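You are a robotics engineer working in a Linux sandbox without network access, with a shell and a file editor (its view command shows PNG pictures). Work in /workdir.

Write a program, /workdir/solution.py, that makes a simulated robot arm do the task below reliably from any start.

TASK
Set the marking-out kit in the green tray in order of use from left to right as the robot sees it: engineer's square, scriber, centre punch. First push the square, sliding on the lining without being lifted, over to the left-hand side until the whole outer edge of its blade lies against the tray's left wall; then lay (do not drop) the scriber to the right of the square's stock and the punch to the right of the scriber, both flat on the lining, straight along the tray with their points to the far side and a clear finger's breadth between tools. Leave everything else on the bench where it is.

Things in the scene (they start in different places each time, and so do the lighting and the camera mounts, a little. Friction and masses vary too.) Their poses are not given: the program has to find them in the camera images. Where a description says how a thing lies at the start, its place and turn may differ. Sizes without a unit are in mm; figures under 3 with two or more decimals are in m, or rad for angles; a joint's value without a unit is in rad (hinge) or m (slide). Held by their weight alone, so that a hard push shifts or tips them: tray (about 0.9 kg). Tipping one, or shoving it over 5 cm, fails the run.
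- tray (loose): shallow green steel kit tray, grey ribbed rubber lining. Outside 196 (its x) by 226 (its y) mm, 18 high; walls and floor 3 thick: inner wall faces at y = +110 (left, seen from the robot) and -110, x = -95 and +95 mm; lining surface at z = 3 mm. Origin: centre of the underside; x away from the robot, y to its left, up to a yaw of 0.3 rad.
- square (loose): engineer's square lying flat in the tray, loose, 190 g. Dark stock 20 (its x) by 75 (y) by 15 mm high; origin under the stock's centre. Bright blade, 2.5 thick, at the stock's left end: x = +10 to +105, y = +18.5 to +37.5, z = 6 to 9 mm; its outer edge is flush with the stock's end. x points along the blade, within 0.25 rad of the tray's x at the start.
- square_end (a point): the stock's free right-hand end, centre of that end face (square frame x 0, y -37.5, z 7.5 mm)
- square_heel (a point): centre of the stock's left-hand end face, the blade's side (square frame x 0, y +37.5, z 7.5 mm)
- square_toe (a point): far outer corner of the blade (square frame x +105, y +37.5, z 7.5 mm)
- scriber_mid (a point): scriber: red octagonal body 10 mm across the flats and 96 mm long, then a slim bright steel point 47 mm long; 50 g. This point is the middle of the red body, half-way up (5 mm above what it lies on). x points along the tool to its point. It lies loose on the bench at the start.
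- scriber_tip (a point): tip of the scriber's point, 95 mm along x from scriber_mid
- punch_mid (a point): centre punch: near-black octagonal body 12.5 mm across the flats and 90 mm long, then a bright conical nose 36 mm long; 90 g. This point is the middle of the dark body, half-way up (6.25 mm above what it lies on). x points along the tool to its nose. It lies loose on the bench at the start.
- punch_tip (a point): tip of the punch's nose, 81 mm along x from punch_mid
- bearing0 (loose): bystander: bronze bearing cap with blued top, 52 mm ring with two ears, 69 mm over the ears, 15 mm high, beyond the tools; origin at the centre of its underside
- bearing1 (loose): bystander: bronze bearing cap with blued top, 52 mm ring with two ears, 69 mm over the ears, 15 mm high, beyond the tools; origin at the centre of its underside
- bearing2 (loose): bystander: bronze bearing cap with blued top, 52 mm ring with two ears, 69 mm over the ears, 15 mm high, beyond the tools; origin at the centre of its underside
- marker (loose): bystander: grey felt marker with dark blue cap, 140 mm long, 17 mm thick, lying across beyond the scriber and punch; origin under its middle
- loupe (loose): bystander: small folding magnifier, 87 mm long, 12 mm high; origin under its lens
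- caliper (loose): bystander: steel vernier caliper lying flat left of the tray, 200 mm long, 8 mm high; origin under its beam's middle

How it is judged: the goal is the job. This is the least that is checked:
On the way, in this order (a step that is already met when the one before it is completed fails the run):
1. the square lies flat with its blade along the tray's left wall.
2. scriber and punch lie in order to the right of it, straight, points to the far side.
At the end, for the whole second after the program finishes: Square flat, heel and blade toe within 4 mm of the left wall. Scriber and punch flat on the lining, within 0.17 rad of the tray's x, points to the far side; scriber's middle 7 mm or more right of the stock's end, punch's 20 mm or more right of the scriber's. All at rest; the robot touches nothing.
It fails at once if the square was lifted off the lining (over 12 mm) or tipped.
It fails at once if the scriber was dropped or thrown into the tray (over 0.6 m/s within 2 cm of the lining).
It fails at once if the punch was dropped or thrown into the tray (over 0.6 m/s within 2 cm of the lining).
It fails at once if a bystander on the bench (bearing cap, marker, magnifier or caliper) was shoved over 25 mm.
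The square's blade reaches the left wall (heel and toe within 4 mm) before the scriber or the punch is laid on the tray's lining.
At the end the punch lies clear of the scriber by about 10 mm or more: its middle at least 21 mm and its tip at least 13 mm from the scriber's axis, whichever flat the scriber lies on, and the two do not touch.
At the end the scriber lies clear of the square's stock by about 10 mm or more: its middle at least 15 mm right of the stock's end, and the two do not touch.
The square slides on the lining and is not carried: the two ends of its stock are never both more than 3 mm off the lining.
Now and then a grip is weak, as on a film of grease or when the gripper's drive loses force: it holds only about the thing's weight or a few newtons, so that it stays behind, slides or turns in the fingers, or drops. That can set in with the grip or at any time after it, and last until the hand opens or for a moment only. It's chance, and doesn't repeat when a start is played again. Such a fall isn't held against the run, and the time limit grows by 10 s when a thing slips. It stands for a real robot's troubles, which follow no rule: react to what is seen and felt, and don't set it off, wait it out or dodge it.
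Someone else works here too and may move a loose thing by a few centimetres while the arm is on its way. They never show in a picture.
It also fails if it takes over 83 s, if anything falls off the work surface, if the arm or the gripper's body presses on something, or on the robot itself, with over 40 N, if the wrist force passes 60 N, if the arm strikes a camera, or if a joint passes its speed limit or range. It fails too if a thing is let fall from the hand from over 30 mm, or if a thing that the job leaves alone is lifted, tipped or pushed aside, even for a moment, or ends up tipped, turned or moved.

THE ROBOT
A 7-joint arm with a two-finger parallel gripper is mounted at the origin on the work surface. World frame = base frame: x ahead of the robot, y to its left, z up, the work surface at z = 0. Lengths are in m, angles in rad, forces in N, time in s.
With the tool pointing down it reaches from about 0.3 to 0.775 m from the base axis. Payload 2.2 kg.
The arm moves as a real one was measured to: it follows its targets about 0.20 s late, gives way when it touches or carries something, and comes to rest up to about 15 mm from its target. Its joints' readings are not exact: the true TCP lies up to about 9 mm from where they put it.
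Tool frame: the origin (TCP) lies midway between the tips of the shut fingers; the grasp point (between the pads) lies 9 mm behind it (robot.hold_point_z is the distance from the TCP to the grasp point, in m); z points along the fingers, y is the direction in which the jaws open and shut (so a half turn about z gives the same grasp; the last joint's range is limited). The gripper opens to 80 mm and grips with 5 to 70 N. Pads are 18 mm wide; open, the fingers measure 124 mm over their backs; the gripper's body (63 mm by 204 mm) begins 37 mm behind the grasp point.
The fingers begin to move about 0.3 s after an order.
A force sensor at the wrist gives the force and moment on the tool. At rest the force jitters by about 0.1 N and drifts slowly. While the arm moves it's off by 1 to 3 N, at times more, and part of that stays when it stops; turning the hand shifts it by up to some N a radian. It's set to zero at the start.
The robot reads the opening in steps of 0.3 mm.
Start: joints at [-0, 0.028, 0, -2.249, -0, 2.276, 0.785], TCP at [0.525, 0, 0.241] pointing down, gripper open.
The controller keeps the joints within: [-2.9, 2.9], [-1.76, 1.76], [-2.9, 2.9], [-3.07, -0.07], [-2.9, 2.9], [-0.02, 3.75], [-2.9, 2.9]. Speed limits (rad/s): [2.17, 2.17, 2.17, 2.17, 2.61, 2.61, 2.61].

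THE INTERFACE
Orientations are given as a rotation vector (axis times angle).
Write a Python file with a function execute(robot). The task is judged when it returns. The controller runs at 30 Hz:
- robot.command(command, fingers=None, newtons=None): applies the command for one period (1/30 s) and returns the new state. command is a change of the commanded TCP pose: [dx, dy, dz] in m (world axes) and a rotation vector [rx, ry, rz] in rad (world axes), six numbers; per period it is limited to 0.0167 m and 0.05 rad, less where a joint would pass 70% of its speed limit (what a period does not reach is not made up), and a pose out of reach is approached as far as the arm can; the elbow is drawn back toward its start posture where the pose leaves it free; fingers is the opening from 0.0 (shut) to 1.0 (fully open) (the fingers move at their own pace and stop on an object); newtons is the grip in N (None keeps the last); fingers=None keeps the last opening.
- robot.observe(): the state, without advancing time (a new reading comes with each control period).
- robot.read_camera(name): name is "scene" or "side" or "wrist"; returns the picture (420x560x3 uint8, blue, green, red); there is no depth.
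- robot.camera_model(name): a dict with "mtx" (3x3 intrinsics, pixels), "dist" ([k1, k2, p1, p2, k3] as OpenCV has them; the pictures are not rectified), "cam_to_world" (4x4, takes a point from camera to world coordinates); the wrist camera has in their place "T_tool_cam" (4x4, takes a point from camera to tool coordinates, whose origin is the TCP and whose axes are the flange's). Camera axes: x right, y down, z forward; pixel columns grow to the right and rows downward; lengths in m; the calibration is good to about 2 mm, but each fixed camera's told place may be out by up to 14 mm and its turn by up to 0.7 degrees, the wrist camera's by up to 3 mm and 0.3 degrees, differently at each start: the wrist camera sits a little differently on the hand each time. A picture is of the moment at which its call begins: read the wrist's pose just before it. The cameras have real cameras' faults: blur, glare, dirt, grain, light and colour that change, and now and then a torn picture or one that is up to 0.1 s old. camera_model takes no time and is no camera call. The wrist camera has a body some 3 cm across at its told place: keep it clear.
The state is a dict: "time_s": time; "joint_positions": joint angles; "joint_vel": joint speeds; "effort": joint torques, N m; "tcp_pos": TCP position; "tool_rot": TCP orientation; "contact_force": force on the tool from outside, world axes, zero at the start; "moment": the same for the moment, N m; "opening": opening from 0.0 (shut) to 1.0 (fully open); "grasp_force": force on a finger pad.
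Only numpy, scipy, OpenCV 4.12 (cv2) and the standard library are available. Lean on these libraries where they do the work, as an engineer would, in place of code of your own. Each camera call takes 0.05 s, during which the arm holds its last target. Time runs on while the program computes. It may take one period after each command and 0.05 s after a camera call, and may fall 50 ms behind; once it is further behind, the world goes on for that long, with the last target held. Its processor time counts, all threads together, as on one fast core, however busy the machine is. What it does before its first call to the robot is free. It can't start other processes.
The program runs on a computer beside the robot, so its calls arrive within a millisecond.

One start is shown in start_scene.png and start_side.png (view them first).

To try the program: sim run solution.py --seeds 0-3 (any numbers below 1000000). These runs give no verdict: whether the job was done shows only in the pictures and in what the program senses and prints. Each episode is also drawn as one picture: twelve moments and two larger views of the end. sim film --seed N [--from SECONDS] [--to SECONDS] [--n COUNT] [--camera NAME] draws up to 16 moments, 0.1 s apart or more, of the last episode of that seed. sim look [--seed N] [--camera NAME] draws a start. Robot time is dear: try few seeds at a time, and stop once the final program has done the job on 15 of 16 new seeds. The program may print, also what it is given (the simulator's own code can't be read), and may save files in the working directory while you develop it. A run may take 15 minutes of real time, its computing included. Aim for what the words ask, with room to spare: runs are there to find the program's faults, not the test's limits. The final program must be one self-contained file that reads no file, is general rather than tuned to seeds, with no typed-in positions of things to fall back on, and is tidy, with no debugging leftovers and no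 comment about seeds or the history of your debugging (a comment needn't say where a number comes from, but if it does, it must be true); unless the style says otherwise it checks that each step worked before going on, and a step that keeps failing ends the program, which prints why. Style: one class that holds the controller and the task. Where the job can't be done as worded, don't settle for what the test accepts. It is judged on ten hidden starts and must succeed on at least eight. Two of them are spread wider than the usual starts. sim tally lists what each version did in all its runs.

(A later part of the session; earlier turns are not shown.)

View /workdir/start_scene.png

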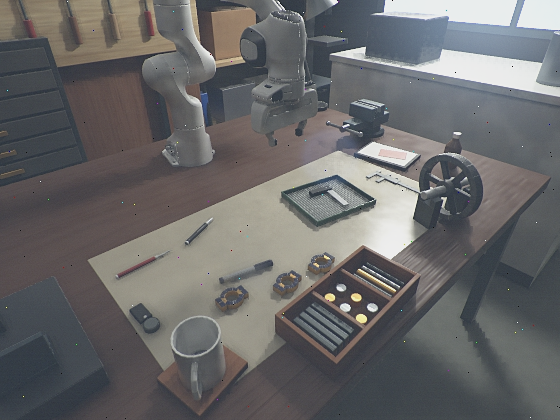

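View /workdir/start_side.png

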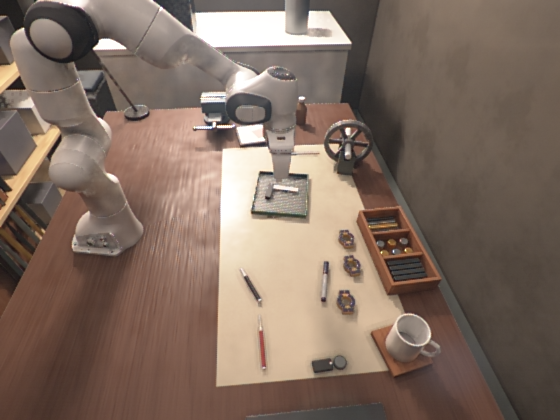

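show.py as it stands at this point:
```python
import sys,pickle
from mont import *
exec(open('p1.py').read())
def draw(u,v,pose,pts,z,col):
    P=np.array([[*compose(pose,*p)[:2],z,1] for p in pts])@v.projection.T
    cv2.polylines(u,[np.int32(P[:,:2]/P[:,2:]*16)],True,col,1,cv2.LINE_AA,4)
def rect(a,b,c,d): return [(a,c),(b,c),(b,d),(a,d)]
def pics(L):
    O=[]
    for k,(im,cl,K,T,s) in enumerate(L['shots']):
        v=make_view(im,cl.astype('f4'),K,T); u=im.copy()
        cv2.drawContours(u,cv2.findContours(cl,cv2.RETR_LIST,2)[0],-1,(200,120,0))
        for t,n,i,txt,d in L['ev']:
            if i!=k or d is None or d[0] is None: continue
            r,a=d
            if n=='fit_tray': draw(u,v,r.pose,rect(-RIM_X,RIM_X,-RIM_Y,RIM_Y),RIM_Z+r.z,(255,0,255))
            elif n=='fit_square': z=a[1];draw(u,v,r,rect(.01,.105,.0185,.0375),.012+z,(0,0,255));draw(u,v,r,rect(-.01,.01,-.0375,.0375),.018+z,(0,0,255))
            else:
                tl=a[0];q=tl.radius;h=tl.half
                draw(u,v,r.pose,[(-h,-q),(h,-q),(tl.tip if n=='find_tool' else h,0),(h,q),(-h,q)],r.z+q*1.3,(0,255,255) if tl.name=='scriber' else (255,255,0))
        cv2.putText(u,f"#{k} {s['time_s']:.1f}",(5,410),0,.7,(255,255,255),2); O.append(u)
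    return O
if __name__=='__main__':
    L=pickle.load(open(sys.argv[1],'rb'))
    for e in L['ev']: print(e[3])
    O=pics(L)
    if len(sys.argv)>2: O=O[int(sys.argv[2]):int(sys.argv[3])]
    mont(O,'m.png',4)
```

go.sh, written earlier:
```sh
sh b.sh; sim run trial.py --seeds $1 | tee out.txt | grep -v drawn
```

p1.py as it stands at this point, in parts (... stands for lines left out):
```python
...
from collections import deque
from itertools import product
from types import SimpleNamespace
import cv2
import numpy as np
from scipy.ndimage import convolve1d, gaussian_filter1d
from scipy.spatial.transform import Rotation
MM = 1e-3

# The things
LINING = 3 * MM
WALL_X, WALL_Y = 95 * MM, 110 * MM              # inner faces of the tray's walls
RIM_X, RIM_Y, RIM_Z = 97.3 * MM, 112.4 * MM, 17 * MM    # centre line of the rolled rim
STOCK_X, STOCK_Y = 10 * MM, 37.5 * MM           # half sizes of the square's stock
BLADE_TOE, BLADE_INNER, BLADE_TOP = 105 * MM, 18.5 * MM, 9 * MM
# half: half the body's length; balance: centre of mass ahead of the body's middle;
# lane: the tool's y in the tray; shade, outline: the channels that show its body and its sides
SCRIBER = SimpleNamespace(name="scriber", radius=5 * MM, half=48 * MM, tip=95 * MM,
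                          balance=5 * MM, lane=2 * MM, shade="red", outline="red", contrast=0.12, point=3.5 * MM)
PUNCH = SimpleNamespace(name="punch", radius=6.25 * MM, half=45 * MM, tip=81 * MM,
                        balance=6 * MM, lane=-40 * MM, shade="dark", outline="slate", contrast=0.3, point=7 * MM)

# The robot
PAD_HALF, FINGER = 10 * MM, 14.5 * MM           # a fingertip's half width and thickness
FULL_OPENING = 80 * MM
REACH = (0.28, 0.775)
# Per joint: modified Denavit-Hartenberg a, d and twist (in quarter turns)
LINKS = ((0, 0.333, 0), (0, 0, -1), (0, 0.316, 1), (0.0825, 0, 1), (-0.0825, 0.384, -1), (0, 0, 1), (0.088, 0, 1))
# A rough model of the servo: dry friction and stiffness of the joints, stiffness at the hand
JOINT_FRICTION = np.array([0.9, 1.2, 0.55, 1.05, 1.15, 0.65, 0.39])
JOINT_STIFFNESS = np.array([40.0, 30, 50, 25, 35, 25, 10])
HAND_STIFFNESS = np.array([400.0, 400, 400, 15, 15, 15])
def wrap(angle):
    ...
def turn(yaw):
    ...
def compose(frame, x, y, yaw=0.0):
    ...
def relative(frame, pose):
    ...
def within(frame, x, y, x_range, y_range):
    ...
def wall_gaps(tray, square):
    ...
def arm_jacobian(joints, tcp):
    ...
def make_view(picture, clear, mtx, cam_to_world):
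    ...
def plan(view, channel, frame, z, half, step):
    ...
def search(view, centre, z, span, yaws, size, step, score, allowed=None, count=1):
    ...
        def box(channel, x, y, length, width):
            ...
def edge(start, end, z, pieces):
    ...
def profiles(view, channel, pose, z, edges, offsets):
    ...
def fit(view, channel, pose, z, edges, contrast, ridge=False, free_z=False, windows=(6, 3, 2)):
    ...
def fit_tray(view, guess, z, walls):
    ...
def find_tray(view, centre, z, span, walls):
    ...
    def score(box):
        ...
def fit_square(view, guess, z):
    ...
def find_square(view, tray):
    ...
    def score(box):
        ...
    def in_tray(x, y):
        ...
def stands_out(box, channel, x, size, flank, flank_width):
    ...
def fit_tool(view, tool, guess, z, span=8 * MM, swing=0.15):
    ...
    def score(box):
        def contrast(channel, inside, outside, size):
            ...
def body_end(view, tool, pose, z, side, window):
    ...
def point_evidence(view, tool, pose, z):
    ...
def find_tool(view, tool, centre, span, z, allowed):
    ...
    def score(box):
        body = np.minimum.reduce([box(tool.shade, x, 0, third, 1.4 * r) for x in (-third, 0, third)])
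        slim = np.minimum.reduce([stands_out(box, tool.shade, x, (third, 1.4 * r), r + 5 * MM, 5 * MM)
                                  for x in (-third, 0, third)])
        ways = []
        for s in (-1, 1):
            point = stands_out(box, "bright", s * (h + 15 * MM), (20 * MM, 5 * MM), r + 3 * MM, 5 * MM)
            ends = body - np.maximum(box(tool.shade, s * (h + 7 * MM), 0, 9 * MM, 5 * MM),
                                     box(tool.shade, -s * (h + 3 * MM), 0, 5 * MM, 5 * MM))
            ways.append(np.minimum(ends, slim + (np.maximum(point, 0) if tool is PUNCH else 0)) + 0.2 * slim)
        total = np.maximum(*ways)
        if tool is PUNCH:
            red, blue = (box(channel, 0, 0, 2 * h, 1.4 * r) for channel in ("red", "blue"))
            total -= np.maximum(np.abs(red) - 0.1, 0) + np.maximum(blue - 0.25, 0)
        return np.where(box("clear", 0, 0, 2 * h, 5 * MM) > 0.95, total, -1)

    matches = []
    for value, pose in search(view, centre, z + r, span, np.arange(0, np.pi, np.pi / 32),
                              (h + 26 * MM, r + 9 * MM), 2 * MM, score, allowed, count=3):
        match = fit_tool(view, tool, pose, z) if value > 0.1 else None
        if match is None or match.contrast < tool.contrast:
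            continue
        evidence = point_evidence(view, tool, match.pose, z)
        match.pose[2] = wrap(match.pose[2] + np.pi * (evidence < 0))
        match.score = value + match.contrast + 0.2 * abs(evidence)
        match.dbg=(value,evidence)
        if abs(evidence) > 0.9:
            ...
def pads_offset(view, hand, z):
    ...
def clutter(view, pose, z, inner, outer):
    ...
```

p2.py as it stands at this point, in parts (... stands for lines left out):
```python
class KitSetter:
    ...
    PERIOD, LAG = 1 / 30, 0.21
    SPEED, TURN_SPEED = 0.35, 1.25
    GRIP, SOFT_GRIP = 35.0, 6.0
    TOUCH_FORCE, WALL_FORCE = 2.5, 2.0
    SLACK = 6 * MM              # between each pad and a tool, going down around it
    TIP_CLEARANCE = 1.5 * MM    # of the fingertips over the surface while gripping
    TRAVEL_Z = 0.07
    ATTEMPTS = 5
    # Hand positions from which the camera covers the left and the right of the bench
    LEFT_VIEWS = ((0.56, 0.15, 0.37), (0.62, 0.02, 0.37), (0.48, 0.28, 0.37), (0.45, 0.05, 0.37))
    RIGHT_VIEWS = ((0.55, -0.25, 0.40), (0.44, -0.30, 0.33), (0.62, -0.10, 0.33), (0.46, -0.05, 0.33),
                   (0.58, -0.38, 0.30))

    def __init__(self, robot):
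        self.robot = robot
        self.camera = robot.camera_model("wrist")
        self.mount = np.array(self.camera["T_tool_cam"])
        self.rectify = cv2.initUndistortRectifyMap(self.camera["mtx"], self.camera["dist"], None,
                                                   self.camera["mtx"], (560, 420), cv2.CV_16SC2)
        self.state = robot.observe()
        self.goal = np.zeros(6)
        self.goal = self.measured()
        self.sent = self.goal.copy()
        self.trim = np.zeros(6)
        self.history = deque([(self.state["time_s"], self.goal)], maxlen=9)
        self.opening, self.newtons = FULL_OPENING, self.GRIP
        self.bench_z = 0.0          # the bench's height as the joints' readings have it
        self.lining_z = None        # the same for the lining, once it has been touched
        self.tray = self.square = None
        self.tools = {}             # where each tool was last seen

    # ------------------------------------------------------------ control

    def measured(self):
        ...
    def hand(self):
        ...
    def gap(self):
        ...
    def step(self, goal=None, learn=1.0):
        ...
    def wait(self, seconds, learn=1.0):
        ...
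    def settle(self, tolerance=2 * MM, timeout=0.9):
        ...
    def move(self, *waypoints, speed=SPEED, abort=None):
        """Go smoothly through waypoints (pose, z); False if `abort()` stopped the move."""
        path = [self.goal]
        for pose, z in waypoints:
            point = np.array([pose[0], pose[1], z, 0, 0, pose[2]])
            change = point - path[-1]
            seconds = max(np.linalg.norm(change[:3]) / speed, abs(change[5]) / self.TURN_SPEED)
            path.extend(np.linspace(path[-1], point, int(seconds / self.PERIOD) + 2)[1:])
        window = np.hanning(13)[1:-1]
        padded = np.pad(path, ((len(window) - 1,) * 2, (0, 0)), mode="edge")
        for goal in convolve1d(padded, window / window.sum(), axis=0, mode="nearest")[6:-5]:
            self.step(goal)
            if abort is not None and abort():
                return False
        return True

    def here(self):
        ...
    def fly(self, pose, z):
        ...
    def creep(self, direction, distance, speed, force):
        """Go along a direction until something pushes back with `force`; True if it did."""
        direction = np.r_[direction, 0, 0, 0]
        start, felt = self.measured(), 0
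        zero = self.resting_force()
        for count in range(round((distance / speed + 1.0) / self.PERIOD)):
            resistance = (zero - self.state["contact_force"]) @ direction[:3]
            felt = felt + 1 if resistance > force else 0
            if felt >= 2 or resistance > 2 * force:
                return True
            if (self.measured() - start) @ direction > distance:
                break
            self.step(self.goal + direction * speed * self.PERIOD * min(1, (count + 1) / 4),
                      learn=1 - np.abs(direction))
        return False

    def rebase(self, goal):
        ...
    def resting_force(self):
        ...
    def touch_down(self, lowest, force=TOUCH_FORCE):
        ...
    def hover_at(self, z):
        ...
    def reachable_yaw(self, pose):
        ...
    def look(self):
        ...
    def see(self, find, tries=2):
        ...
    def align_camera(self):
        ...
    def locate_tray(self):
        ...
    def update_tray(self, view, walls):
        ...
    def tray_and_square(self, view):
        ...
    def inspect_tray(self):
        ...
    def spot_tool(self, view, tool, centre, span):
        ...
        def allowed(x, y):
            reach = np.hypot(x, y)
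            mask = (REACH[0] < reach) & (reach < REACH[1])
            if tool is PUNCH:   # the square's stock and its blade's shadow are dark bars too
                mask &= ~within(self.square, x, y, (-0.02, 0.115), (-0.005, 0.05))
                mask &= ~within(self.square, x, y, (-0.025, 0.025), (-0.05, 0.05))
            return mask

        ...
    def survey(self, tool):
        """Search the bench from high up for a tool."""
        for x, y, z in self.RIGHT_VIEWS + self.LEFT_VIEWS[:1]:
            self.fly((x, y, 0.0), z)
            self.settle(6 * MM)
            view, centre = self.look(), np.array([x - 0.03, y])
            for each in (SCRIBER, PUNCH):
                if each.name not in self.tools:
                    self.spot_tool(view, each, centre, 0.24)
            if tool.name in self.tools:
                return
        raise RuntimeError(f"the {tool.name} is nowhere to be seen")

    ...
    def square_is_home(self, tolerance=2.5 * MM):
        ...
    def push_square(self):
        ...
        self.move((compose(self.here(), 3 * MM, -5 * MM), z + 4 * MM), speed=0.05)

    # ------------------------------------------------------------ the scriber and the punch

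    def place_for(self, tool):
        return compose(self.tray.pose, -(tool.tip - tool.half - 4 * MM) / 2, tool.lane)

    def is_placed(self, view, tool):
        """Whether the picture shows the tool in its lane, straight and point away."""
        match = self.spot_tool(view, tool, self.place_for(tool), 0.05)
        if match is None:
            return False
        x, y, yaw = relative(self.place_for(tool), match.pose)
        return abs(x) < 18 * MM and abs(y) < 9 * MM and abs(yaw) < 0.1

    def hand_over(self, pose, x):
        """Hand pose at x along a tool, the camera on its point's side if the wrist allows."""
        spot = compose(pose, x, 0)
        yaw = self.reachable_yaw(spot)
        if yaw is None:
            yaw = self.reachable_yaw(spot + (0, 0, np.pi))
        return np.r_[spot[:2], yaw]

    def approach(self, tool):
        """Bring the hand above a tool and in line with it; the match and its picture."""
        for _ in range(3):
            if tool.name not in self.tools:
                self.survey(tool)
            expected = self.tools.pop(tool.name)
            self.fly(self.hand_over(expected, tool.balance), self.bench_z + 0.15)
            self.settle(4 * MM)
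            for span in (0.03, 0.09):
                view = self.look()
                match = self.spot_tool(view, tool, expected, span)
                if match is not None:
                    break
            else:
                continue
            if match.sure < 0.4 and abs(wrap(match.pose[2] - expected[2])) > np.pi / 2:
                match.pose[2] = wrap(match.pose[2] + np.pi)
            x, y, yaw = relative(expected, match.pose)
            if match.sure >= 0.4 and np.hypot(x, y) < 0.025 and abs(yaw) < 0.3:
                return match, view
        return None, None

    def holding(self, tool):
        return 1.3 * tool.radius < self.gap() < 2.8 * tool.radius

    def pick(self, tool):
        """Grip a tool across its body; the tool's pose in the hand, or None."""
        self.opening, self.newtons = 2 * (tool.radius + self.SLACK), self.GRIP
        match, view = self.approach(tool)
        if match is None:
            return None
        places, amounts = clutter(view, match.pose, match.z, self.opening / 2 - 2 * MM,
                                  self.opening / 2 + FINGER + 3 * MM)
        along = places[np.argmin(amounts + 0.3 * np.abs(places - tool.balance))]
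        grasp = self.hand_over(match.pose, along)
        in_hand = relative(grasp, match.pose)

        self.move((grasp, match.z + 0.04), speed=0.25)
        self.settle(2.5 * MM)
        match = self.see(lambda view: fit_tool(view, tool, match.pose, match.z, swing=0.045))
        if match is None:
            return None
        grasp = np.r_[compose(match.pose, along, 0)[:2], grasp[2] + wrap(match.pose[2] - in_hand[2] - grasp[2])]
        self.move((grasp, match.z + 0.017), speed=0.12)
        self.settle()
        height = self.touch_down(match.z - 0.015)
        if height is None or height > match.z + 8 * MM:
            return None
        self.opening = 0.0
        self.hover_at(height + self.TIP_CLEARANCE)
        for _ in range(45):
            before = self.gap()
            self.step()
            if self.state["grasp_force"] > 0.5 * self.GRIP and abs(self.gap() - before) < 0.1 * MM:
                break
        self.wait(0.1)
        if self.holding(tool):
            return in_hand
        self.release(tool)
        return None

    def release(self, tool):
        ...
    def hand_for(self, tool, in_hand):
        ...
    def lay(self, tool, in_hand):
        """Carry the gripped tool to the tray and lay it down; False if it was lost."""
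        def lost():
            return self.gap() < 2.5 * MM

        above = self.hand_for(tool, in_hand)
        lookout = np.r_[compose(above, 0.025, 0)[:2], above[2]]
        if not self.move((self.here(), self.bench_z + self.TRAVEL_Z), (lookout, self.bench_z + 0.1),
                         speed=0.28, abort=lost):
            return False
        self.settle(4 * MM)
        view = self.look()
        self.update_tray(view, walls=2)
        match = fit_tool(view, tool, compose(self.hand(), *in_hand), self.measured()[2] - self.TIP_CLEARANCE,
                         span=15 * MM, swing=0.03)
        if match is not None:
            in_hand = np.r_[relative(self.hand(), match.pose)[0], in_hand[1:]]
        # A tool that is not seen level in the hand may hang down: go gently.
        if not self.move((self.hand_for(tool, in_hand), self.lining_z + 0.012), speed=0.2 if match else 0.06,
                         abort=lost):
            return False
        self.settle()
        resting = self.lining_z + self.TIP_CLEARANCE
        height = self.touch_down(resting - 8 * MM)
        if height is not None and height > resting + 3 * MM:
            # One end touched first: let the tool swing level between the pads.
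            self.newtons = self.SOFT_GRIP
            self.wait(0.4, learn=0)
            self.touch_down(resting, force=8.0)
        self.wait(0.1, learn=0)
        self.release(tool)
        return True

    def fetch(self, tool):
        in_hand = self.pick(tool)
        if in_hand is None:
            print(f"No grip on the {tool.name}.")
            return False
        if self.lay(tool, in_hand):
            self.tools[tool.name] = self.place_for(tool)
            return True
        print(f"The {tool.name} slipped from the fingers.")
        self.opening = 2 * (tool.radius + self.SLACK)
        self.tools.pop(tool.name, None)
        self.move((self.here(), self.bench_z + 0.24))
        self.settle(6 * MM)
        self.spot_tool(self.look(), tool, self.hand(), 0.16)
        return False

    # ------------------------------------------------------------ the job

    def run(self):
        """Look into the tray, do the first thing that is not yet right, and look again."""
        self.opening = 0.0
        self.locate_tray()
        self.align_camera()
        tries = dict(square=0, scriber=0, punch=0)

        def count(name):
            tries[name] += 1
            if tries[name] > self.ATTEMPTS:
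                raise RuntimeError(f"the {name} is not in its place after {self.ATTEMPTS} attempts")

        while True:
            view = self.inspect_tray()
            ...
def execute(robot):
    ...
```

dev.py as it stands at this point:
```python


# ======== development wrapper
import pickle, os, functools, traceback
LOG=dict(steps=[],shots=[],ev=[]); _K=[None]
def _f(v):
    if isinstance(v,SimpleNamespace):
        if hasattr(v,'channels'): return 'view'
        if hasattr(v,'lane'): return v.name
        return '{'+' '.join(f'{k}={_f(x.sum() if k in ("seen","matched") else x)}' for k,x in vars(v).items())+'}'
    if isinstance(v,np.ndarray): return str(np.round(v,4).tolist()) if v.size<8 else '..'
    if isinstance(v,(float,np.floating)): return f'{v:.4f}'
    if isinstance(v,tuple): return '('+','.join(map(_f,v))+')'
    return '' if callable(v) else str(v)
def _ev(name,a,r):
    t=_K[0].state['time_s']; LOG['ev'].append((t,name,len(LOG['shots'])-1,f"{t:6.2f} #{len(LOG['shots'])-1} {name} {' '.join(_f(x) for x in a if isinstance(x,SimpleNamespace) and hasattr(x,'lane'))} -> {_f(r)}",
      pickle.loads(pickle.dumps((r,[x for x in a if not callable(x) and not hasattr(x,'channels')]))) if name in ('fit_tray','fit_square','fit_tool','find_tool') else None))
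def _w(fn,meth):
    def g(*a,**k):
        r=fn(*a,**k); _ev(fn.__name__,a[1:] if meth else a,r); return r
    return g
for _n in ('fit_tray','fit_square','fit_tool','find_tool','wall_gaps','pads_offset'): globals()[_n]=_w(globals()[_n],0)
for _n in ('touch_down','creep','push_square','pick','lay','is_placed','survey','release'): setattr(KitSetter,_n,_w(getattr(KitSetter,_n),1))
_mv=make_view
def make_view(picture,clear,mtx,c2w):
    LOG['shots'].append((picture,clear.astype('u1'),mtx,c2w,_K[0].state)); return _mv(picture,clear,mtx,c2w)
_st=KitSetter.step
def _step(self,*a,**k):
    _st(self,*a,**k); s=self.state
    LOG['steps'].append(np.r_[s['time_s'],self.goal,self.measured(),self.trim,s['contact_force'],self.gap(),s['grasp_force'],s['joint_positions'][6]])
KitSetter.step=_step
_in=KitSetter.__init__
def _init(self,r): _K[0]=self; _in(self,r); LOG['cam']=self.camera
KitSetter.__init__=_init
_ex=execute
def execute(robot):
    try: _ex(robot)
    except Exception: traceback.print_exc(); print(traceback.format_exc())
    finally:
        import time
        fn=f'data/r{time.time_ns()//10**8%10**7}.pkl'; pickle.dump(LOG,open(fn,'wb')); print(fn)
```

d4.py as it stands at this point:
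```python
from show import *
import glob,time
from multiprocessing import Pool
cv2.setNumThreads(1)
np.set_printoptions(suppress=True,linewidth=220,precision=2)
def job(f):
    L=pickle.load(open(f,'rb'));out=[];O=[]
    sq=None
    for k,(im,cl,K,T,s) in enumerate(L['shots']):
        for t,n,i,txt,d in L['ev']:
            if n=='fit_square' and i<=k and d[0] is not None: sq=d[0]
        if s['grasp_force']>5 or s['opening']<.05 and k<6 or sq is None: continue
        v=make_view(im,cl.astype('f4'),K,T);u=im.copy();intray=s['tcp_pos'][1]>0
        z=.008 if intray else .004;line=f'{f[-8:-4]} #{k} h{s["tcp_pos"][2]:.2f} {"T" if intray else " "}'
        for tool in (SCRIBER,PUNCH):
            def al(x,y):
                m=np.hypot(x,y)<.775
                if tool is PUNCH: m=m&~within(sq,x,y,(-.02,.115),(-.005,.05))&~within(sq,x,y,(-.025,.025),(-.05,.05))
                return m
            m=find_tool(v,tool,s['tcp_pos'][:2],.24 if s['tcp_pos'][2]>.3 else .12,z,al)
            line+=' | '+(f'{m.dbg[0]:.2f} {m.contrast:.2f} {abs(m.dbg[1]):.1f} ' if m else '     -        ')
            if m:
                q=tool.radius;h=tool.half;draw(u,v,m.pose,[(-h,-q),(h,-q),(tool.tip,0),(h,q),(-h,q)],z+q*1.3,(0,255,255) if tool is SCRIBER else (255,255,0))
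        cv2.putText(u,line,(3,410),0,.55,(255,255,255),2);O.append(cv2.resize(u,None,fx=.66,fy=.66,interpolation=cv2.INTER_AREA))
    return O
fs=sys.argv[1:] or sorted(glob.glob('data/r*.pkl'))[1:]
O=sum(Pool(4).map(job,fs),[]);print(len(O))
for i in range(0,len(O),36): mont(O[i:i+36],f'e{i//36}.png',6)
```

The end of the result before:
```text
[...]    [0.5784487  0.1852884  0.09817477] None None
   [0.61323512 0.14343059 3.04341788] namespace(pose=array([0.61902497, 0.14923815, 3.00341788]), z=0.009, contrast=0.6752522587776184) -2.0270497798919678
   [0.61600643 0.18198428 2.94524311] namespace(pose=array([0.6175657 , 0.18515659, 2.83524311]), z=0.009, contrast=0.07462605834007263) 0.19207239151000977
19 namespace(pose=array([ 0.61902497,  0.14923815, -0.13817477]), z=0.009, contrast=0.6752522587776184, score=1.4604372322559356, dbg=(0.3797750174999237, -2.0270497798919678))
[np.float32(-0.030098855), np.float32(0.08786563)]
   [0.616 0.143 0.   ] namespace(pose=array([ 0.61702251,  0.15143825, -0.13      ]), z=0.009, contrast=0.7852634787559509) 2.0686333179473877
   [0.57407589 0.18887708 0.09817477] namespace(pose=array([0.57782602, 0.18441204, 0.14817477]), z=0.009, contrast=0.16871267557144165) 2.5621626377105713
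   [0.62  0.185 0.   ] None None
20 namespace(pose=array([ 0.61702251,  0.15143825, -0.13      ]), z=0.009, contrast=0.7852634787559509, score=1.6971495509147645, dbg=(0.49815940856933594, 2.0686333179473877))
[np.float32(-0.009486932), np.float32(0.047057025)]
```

```bash
cd /workdir; python3 - <<'E'
s=open('p1.py').read()
s=s.replace("count=3):","count=5):").replace("        match.dbg=(value,evidence)\n","")
s=s.replace('''# half: half the body's length; balance: centre of mass ahead of the body's middle;
# lane: the tool's y in the tray; shade, outline: the channels that show its body and its sides
''','''# half: half the body's length; point: width of the steel point half-way along it;
# balance: centre of mass ahead of the body's middle; lane: the tool's y in the tray;
# shade, outline: picture channels that show the body and its sides; contrast: the least at its ends
''')
i=s.index("SCRIBER = ");j=s.index("# The robot")
s=s[:i]+'''SCRIBER = SimpleNamespace(name="scriber", radius=5 * MM, half=48 * MM, tip=95 * MM, point=3.5 * MM,
                          balance=5 * MM, lane=2 * MM, shade="red", outline="red", contrast=0.09)
PUNCH = SimpleNamespace(name="punch", radius=6.25 * MM, half=45 * MM, tip=81 * MM, point=7 * MM,
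                        balance=6 * MM, lane=-40 * MM, shade="dark", outline="slate", contrast=0.25)

'''+s[j:]
open('p1.py','w').write(s)

s=open('p2.py').read()
i=s.index("            if tool is PUNCH:   #");j=s.index("            return mask")
s=s[:i]+'''            if tool is PUNCH:   # the stock and the shadows of blade, wall and scriber are dark bars too
                mask &= ~within(self.square, x, y, (-0.08, 0.115), (-0.005, 0.05))
                mask &= ~within(self.square, x, y, (-0.025, 0.025), (-0.05, 0.05))
                if SCRIBER.name in self.tools:
                    mask &= ~within(self.tools[SCRIBER.name], x, y, (-0.06, 0.06), (-0.009, 0.009))
'''+s[j:]
s=s.replace('''        for x, y, z in self.RIGHT_VIEWS + self.LEFT_VIEWS[:1]:
            self.fly''','''        for _ in range(len(self.survey_views)):
            x, y, z = self.survey_views[0]
            self.survey_views.rotate(-1)
            self.fly''')
s=s.replace('''        self.tools = {}             # where each tool was last seen
''','''        self.tools = {}             # where each tool was last seen
        self.survey_views = deque(self.RIGHT_VIEWS[:2] + self.LEFT_VIEWS[:1] + self.RIGHT_VIEWS[2:])
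        self.blocked = []           # places where the fingers came down on something
        self.deadline = self.TIME_LIMIT
''').replace("    ATTEMPTS = 5\n","    ATTEMPTS = 5\n    TIME_LIMIT, SLIP_TIME, ATTEMPT_TIME = 83.0, 10.0, 12.0\n")
i=s.index("    def is_placed");j=s.index("    def hand_over")
s=s[:i]+'''    def in_place(self, tool, pose):
        x, y, yaw = relative(self.place_for(tool), pose)
        return abs(x) < 18 * MM and abs(y) < 8 * MM and abs(yaw) < 0.1

    def is_placed(self, view, tool):
        """Whether the picture shows the tool in its lane, straight and point away."""
        match = self.spot_tool(view, tool, self.place_for(tool), 0.04)
        return match is not None and self.in_place(tool, match.pose)

'''+s[j:]
i=s.index("    def approach");j=s.index("    def holding")
s=s[:i]+'''    def spot_near(self, tool, pose):
        """Look for a tool around a pose, then farther out; the match and its picture."""
        for span in (0.03, 0.10):
            view = self.look()
            match = self.spot_tool(view, tool, pose, span)
            if match is not None:
                break
        return match, view

    def approach(self, tool):
        """Bring the hand above a tool and in line with it; the match and its picture."""
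        for _ in range(3):
            if tool.name not in self.tools:
                self.survey(tool)
            expected = self.tools.pop(tool.name)
            above = self.hand_over(expected, tool.balance)
            for aside, z in ((0.0, 0.15), (0.03, 0.24)):
                self.fly(compose(above, 0, aside), self.bench_z + z)
                self.settle(4 * MM)
                match, view = self.spot_near(tool, expected)
                if match is not None:
                    x, y, yaw = relative(expected, match.pose)
                    if np.hypot(x, y) < 0.025 and abs(yaw) < 0.3:
                        return match, view
                    break
        return None, None

'''+s[j:]
s=s.replace('''    def pick(self, tool):
        """Grip a tool across its body; the tool's pose in the hand, or None."""
        self.opening, self.newtons = 2 * (tool.radius + self.SLACK), self.GRIP
        match, view = self.approach(tool)
        if match is None:
            return None
''','''    def pick(self, tool, match, view):
        """Grip a tool across its body, near its balance point where the fingers have room;
        the tool's pose in the hand, or None."""
''')
s=s.replace('''        along = places[np.argmin(amounts + 0.3 * np.abs(places - tool.balance))]
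''','''        for spot in self.blocked:
            x, y, _ = relative(match.pose, spot)
            amounts += np.hypot(places - x, y) < 2 * PAD_HALF
        along = places[np.argmin(amounts + 0.3 * np.abs(places - tool.balance))]
''')
s=s.replace('''        if height is None or height > match.z + 8 * MM:
            return None
''','''        if height is None or height > match.z + 8 * MM:
            self.blocked.append(grasp)
            return None
''')
s=s.replace("swing=0.045","swing=0.06")
i=s.index("        match = fit_tool(view, tool, compose(self.hand()");j=s.index("            return False\n        self.settle()\n        resting")
s=s[:i]+'''        side = 1 if abs(in_hand[2]) < np.pi / 2 else -1
        end = body_end(view, tool, compose(self.hand(), *in_hand), self.measured()[2] - self.TIP_CLEARANCE,
                       side, 15 * MM)
        seen = end is not None and end[1] > 1.5 * tool.contrast
        if seen:
            in_hand = in_hand + (end[0], 0, 0)
        # A tool whose end is not where it was gripped may hang down: go gently.
        speed = 0.2 if seen and abs(end[0]) < 7 * MM else 0.06
        if not self.move((self.hand_for(tool, in_hand), self.lining_z + 0.012), speed=speed, abort=lost):
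'''+s[j:]
i=s.index("    def fetch");j=s.index("    # ------------------------------------------------------------ the job")
s=s[:i]+'''    def fetch(self, tool):
        """One attempt to bring a tool to its place; True if it has been left there."""
        self.opening, self.newtons = 2 * (tool.radius + self.SLACK), self.GRIP
        match, view = self.approach(tool)
        if match is not None and self.in_place(tool, match.pose):
            return True
        in_hand = match and self.pick(tool, match, view)
        if in_hand is None:
            print(f"No grip on the {tool.name}.")
            return False
        if self.lay(tool, in_hand):
            self.tools[tool.name] = self.place_for(tool)
            return True
        print(f"The {tool.name} slipped from the fingers.")
        self.deadline += self.SLIP_TIME
        del self.tools[tool.name]
        self.wait(0.2)
        self.opening = 2 * (tool.radius + self.SLACK)
        self.move((self.here(), self.bench_z + 0.24))
        self.settle(6 * MM)
        self.spot_tool(self.look(), tool, self.hand(), 0.16)
        return False

'''+s[j:]
s=s.replace('''after {self.ATTEMPTS} attempts")
''','''after {self.ATTEMPTS} attempts")
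            if self.state["time_s"] > self.deadline - self.ATTEMPT_TIME:
                raise RuntimeError(f"no time is left to put the {name} right")
''')
open('p2.py','w').write(s)
E
sed -i "s/'pads_offset')/'pads_offset')/; s/'survey','release')/'survey','release','hand_for')/" dev.py
sed -i "s/{m.dbg\[0\]:.2f} {m.contrast:.2f} {abs(m.dbg\[1\]):.1f}/{m.score:.2f} {m.contrast:.2f}/; s/(-.02,.115)/(-.08,.115)/" d4.py; python3 d4.py data/r2183265.pkl data/r2179341.pkl
cat > sum.py <<'E'
from show import *
import re
fs=re.findall(r'seed (\d+): ran.*?(data/r\d+.pkl)',open('out.txt').read(),re.S);O=[]
for seed,f in fs:
    L=pickle.load(open(f,'rb'));P=pics(L);mont(P,f[:-4]+'.png',5);cv2.putText(P[-1],seed,(480,410),0,.8,(0,255,255),2);O.append(P[-1])
    ev=L['ev'];g=lambda n:[e[3].split('-> ')[1] for e in ev if e[1]==n]
    tr=[e[4][0] for e in ev if e[1]=='fit_tray' and e[4][0]];last=[e[4][0] for e in ev if e[1]=='find_tool'][-2:]
    print(seed,f,'shots',len(P),'pads',g('pads_offset')[1],'pushes',len(g('push_square')),'gaps',g('wall_gaps')[0],g('wall_gaps')[-1],'touch',g('touch_down'),'pick',g('pick'))
    print('    trayz %.4f'%tr[1].z,'tray moved',np.round(relative(tr[1].pose,tr[-1].pose)*1e3,1),'final',[m and np.round(relative(tr[-1].pose,m.pose)*[1e3,1e3,1],2).tolist() for m in last])
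mont(O,'m.png',4)
E
echo 'python3 sum.py' >> go.sh; sh go.sh 32-35
```

View /workdir/e0.png

View /workdir/m.png

```text
28
seed 32: ran (46.71 s, 0.78 s of it while the program computed)
  peaks (forces smoothed over 0.04 s; joint_speed as a share of its limit): {'wrist_N': 6.42, 'joint_speed': 0.48}
  printed:
    The kit is set out.
    data/r2187315.pkl
seed 33: ran (45.82 s, 0.75 s of it while the program computed)
  peaks (forces smoothed over 0.04 s; joint_speed as a share of its limit): {'wrist_N': 7.15, 'joint_speed': 0.66}; upsets: ['scriber was moved 18 mm at 17.2 s']
  printed:
    The kit is set out.
    data/r2187312.pkl
seed 34: ran (44.78 s, 0.65 s of it while the program computed)
  peaks (forces smoothed over 0.04 s; joint_speed as a share of its limit): {'wrist_N': 11.49, 'joint_speed': 0.43}
  printed:
    The kit is set out.
    data/r2187228.pkl
seed 35: ran (50.1 s, 0.8 s of it while the program computed)
  peaks (forces smoothed over 0.04 s; joint_speed as a share of its limit): {'wrist_N': 7.54, 'joint_speed': 0.49}; upsets: ['scriber was moved 22 mm at 16.5 s']
  printed:
    The kit is set out.
    data/r2187301.pkl
4 run
32 data/r2187315.pkl shots 16 pads -0.0010 pushes 1 gaps [0.0004, -0.0004] [0.0005, -0.0001] touch ['0.0083', '0.0058', '0.0081', '0.0054', '0.0089'] pick ['[0.005, -0.0, -3.1416]', '[-0.006, -0.0, 0.0]']
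    trayz 0.0061 tray moved [ 0.3  0.5 -1.7] final [[-20.99, 1.5, -0.01], [-13.93, -42.54, -0.03]]
33 data/r2187312.pkl shots 16 pads -0.0015 pushes 1 gaps [-0.0001, -0.0009] [0.0001, -0.0009] touch ['0.0083', '0.0048', '0.0087', '0.0064', '0.0096'] pick ['[-0.005, -0.0, 0.0]', '[-0.006, 0.0, 0.0]']
    trayz 0.0045 tray moved [-0.1  0.4 -4.1] final [[-20.16, -0.52, -0.02], [-16.82, -42.58, 0.03]]
34 data/r2187228.pkl shots 16 pads 0.0003 pushes 1 gaps [0.0004, -0.0003] [0.0003, -0.0004] touch ['0.0075', '0.0049', '0.0076', '0.0036', '0.0081'] pick ['[-0.005, 0.0, 0.0]', '[-0.006, 0.0, 0.0]']
    trayz 0.0058 tray moved [ 0.6  0.4 -5.7] final [[-18.49, -0.99, -0.01], [-15.44, -42.51, -0.02]]
35 data/r2187301.pkl shots 16 pads -0.0020 pushes 1 gaps [0.0006, -0.0001] [0.0007, 0.0003] touch ['0.0081', '0.0052', '0.0089', '0.0056', '0.0095'] pick ['[0.005, -0.0, -3.1416]', '[0.006, -0.0, -3.1416]']
    trayz 0.0035 tray moved [-0.   0.7 -0.4] final [[-19.44, -0.46, 0.0], [-15.95, -42.01, 0.0]]
```

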